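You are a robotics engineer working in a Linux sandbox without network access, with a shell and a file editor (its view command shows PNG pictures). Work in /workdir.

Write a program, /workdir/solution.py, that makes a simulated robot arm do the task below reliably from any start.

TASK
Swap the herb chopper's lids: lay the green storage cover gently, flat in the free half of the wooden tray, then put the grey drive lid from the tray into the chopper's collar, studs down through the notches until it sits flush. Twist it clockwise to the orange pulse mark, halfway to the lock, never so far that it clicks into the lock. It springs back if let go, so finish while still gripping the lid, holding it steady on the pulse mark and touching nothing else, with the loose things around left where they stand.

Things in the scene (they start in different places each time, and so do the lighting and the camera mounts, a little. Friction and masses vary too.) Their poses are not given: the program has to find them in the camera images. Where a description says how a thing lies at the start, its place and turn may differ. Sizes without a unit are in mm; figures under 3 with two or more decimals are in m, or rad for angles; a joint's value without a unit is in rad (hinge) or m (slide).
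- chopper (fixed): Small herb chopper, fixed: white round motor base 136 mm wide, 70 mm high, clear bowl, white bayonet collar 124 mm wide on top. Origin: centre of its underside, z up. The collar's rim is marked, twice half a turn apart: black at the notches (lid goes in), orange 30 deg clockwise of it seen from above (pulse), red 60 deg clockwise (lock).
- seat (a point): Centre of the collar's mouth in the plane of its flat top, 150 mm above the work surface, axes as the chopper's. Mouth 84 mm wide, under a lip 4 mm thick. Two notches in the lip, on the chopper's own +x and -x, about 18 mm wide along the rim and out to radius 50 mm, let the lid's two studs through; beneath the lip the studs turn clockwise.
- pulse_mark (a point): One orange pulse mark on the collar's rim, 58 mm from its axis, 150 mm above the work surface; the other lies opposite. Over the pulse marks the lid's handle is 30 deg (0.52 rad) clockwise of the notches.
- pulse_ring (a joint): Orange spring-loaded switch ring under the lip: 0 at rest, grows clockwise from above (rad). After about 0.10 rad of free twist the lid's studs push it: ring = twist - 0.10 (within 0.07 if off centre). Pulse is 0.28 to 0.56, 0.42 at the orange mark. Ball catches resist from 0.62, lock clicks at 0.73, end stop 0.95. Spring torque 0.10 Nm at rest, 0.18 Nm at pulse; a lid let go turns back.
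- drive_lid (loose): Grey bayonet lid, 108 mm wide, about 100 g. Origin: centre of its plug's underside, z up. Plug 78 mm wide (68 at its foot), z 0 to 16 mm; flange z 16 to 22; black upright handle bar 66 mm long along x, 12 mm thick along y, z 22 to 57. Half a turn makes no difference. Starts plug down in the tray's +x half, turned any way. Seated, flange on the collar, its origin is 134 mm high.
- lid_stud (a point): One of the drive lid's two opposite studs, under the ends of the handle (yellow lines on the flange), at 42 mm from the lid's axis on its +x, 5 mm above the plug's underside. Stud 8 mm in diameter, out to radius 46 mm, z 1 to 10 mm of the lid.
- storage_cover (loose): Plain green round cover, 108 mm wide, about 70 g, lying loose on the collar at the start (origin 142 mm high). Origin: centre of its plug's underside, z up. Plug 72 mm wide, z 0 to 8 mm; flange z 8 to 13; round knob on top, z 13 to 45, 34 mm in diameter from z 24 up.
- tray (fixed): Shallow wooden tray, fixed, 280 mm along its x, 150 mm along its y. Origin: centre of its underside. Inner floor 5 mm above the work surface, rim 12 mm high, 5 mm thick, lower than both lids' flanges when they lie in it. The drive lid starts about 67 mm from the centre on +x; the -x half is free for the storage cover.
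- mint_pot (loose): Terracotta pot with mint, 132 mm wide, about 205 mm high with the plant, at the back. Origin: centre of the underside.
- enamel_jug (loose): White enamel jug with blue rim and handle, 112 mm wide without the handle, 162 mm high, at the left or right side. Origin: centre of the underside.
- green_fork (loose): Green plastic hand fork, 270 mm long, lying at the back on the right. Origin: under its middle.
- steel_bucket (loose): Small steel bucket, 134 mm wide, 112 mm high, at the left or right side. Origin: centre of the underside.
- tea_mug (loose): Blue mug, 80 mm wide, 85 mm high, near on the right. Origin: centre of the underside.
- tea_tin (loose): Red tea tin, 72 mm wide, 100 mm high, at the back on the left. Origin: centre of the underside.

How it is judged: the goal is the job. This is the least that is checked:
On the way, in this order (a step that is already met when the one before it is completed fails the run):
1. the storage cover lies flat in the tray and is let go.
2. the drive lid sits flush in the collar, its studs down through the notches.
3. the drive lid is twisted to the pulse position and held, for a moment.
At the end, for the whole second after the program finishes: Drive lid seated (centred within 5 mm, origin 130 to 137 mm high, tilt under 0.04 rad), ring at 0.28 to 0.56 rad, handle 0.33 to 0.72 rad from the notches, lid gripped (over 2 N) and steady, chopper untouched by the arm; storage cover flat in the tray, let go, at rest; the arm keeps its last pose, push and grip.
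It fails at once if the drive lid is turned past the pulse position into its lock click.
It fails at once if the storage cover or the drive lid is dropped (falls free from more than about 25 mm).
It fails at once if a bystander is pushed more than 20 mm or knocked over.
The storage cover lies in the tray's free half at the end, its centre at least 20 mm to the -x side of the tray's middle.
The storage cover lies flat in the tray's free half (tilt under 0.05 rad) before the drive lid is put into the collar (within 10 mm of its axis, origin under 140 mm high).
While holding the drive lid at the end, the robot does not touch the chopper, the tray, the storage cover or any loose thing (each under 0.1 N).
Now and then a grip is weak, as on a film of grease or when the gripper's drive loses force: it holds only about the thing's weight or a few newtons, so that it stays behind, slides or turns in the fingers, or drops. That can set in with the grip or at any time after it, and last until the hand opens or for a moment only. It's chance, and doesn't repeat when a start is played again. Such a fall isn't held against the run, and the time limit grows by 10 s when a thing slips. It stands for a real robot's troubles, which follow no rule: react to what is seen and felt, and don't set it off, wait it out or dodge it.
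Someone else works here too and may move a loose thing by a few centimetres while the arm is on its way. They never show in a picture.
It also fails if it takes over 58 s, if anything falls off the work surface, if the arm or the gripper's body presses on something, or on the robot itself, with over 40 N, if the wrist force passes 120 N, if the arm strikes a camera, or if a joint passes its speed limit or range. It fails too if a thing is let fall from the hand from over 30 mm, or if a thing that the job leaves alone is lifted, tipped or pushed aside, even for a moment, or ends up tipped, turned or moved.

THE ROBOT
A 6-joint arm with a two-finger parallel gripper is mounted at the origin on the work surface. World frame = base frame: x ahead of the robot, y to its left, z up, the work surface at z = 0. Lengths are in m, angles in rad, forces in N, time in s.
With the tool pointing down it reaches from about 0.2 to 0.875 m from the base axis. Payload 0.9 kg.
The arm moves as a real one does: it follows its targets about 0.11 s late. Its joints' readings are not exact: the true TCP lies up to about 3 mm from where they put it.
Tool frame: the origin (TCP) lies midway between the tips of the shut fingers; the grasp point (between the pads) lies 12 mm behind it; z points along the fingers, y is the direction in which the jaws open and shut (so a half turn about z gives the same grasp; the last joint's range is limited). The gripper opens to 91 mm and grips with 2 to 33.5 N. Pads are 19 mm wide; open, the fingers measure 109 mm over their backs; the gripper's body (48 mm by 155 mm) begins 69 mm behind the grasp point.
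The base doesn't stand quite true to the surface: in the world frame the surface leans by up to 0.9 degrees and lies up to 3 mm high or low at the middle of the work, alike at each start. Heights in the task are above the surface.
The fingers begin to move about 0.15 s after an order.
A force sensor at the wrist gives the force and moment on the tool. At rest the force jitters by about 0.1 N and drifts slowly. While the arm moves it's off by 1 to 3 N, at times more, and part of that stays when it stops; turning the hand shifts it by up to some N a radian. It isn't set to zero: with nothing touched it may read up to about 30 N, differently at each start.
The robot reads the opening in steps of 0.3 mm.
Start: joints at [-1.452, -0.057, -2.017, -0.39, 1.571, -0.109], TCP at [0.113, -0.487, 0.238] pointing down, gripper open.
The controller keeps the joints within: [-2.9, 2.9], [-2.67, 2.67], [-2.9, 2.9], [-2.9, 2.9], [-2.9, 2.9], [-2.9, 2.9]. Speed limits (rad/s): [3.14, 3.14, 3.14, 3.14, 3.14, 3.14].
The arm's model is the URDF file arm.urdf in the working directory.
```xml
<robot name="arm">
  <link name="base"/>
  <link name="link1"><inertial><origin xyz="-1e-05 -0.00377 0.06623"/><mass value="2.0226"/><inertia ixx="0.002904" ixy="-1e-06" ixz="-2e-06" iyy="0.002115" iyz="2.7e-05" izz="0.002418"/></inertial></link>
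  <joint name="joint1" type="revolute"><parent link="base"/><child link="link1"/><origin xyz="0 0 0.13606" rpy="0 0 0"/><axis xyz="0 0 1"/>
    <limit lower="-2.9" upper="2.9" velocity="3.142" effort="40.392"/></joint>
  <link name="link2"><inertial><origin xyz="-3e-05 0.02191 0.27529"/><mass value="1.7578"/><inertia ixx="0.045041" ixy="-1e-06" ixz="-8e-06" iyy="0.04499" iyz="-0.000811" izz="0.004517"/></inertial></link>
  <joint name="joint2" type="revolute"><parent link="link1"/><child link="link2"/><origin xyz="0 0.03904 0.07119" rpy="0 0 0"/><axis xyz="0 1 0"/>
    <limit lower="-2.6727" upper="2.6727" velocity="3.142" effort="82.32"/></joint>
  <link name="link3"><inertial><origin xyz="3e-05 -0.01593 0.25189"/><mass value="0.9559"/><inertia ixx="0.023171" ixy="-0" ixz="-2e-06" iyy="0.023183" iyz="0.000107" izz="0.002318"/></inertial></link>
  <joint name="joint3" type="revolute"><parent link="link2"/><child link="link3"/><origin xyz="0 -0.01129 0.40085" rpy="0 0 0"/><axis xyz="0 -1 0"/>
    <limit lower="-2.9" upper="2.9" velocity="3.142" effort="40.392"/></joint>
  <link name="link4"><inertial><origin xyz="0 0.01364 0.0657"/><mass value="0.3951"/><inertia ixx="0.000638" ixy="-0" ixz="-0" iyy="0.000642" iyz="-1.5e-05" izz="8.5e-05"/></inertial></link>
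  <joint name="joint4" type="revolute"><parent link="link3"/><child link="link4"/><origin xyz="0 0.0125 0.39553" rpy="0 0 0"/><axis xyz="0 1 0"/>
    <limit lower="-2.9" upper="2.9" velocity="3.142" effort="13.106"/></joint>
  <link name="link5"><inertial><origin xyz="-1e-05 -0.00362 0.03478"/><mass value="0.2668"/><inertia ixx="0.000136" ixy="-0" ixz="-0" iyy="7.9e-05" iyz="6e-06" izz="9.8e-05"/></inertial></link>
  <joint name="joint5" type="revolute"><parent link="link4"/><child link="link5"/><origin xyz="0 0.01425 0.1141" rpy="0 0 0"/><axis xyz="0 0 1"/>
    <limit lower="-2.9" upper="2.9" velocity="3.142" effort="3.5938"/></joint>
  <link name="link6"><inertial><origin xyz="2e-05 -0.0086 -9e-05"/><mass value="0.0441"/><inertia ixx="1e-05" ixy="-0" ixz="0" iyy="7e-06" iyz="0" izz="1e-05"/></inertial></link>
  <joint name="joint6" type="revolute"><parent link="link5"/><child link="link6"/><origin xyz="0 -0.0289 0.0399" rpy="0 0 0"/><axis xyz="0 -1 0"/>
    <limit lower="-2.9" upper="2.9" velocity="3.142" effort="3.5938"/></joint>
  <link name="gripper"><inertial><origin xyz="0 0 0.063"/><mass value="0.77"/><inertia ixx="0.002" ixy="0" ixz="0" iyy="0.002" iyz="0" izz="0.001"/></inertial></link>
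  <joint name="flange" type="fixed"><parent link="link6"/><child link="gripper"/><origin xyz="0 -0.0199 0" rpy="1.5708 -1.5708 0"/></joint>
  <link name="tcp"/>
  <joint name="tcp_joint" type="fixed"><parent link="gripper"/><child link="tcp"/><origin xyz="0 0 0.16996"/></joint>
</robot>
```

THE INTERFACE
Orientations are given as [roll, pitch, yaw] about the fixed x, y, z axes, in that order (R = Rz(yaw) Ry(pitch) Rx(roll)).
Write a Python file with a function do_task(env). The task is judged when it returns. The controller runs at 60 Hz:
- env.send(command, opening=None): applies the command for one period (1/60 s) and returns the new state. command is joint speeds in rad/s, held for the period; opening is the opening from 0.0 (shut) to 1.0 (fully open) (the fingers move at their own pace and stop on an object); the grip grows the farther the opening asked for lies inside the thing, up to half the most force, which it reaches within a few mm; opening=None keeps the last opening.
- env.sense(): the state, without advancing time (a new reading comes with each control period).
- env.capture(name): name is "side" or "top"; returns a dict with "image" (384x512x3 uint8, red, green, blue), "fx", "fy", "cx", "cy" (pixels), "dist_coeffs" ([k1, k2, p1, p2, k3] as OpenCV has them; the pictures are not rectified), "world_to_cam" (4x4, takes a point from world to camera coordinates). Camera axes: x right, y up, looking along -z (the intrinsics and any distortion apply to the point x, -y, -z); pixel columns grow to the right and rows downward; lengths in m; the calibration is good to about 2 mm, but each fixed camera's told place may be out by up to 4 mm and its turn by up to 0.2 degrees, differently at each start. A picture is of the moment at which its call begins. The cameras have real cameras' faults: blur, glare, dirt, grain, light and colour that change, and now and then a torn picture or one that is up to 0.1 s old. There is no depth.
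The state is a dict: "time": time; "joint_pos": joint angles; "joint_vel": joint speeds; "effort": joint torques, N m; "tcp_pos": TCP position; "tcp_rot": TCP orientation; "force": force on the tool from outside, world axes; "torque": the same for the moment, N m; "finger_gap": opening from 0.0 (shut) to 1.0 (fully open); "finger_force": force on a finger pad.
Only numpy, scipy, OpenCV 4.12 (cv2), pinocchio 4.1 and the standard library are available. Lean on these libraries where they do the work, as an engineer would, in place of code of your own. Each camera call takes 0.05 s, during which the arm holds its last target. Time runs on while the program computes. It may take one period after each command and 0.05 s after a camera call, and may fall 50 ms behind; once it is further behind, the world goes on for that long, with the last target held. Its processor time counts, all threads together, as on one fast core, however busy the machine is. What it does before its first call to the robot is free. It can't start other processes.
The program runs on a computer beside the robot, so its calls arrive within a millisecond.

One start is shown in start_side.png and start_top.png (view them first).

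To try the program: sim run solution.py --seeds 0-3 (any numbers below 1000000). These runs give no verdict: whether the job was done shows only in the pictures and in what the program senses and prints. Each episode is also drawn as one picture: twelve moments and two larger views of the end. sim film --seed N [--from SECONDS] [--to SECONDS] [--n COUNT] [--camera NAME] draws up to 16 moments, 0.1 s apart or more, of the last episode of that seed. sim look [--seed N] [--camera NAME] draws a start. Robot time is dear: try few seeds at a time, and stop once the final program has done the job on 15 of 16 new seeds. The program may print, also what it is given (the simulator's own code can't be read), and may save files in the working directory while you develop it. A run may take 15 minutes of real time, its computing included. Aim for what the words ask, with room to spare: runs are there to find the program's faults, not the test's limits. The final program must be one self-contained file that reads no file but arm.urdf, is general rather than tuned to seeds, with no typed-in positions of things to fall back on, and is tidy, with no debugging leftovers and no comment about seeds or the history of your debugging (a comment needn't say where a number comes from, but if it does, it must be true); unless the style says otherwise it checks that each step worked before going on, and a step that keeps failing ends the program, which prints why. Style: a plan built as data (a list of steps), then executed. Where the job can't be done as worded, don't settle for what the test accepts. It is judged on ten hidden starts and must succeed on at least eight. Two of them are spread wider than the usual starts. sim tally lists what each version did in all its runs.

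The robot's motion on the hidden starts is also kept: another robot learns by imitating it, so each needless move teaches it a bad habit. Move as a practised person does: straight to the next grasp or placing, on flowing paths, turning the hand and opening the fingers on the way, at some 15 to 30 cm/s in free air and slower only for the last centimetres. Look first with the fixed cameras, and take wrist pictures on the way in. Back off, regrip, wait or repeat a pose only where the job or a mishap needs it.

```bash
cd /workdir; ls -la; cat arm.urdf | head -50; sim --help; nproc; python3 --version
```

View /workdir/start_side.png

View /workdir/start_top.png

```text
total 592
drwxr-xr-x  3 agent agent   4096 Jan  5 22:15 .
drwxr-xr-x 23 root  root    4096 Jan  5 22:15 ..
-rw-r--r--  1 agent agent   3027 Jan  1  1970 arm.urdf
drwxr-xr-x  2 agent agent   4096 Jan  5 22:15 pics
-rw-r--r--  1 agent agent 259035 Jan  1  1970 start_side.png
-rw-r--r--  1 agent agent 324912 Jan  1  1970 start_top.png
<robot name="arm">
  <link name="base"/>
  <link name="link1"><inertial><origin xyz="-1e-05 -0.00377 0.06623"/><mass value="2.0226"/><inertia ixx="0.002904" ixy="-1e-06" ixz="-2e-06" iyy="0.002115" iyz="2.7e-05" izz="0.002418"/></inertial></link>
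  <joint name="joint1" type="revolute"><parent link="base"/><child link="link1"/><origin xyz="0 0 0.13606" rpy="0 0 0"/><axis xyz="0 0 1"/>
    <limit lower="-2.9" upper="2.9" velocity="3.142" effort="40.392"/></joint>
  <link name="link2"><inertial><origin xyz="-3e-05 0.02191 0.27529"/><mass value="1.7578"/><inertia ixx="0.045041" ixy="-1e-06" ixz="-8e-06" iyy="0.04499" iyz="-0.000811" izz="0.004517"/></inertial></link>
  <joint name="joint2" type="revolute"><parent link="link1"/><child link="link2"/><origin xyz="0 0.03904 0.07119" rpy="0 0 0"/><axis xyz="0 1 0"/>
    <limit lower="-2.6727" upper="2.6727" velocity="3.142" effort="82.32"/></joint>
  <link name="link3"><inertial><origin xyz="3e-05 -0.01593 0.25189"/><mass value="0.9559"/><inertia ixx="0.023171" ixy="-0" ixz="-2e-06" iyy="0.023183" iyz="0.000107" izz="0.002318"/></inertial></link>
  <joint name="joint3" type="revolute"><parent link="link2"/><child link="link3"/><origin xyz="0 -0.01129 0.40085" rpy="0 0 0"/><axis xyz="0 -1 0"/>
    <limit lower="-2.9" upper="2.9" velocity="3.142" effort="40.392"/></joint>
  <link name="link4"><inertial><origin xyz="0 0.01364 0.0657"/><mass value="0.3951"/><inertia ixx="0.000638" ixy="-0" ixz="-0" iyy="0.000642" iyz="-1.5e-05" izz="8.5e-05"/></inertial></link>
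  <joint name="joint4" type="revolute"><parent link="link3"/><child link="link4"/><origin xyz="0 0.0125 0.39553" rpy="0 0 0"/><axis xyz="0 1 0"/>
    <limit lower="-2.9" upper="2.9" velocity="3.142" effort="13.106"/></joint>
  <link name="link5"><inertial><origin xyz="-1e-05 -0.00362 0.03478"/><mass value="0.2668"/><inertia ixx="0.000136" ixy="-0" ixz="-0" iyy="7.9e-05" iyz="6e-06" izz="9.8e-05"/></inertial></link>
  <joint name="joint5" type="revolute"><parent link="link4"/><child link="link5"/><origin xyz="0 0.01425 0.1141" rpy="0 0 0"/><axis xyz="0 0 1"/>
    <limit lower="-2.9" upper="2.9" velocity="3.142" effort="3.5938"/></joint>
  <link name="link6"><inertial><origin xyz="2e-05 -0.0086 -9e-05"/><mass value="0.0441"/><inertia ixx="1e-05" ixy="-0" ixz="0" iyy="7e-06" iyz="0" izz="1e-05"/></inertial></link>
  <joint name="joint6" type="revolute"><parent link="link5"/><child link="link6"/><origin xyz="0 -0.0289 0.0399" rpy="0 0 0"/><axis xyz="0 -1 0"/>
    <limit lower="-2.9" upper="2.9" velocity="3.142" effort="3.5938"/></joint>
  <link name="gripper"><inertial><origin xyz="0 0 0.063"/><mass value="0.77"/><inertia ixx="0.002" ixy="0" ixz="0" iyy="0.002" iyz="0" izz="0.001"/></inertial></link>
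  <joint name="flange" type="fixed"><parent link="link6"/><child link="gripper"/><origin xyz="0 -0.0199 0" rpy="1.5708 -1.5708 0"/></joint>
  <link name="tcp"/>
  <joint name="tcp_joint" type="fixed"><parent link="gripper"/><child link="tcp"/><origin xyz="0 0 0.16996"/></joint>
</robot>usage: sim [-h] {run,look,film,tally} ...

positional arguments:
  {run,look,film,tally}

options:
  -h, --help            show this help message and exit
4
Python 3.13.15
```

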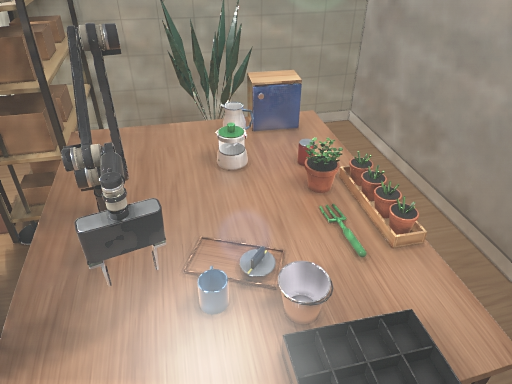

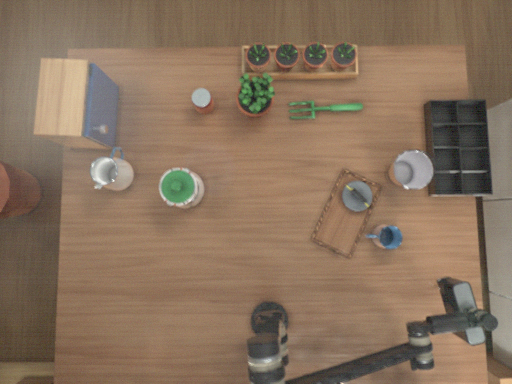

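```bash
cd /workdir; for c in run look film tally; do sim $c --help; done; ls pics; python3 -c "import matplotlib" ; pip list 2>/dev/null
```

```bash
cd /workdir; python3 -c "
import cv2,numpy as np
t=cv2.imread('start_top.png');s=cv2.imread('start_side.png')
def c(i,x,y,r): return cv2.resize(i[y-r:y+r,x-r:x+r],(600,600),interpolation=cv2.INTER_CUBIC)
cv2.imwrite('pics/z.png',np.vstack([np.hstack([c(t,181,188,35),c(t,347,212,55)]),np.hstack([c(s,232,145,35),c(s,235,262,60)])]))"
```

View /workdir/pics/z.png

```text
usage: sim run [-h] [--seeds SEEDS] [--film] program

positional arguments:
  program

options:
  -h, --help     show this help message and exit
  --seeds SEEDS
  --film
usage: sim look [-h] [--seed SEED] [--camera CAMERA]

options:
  -h, --help       show this help message and exit
  --seed SEED
  --camera CAMERA
usage: sim film [-h] [--seed SEED] [--from START] [--to STOP] [--n N]
                [--camera CAMERA]

options:
  -h, --help       show this help message and exit
  --seed SEED
  --from START
  --to STOP
  --n N
  --camera CAMERA
usage: sim tally [-h] [program]

positional arguments:
  program

options:
  -h, --help  show this help message and exit
Traceback (most recent call last):
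  File "<string>", line 1, in <module>
    import matplotlib
ModuleNotFoundError: No module named 'matplotlib'
```

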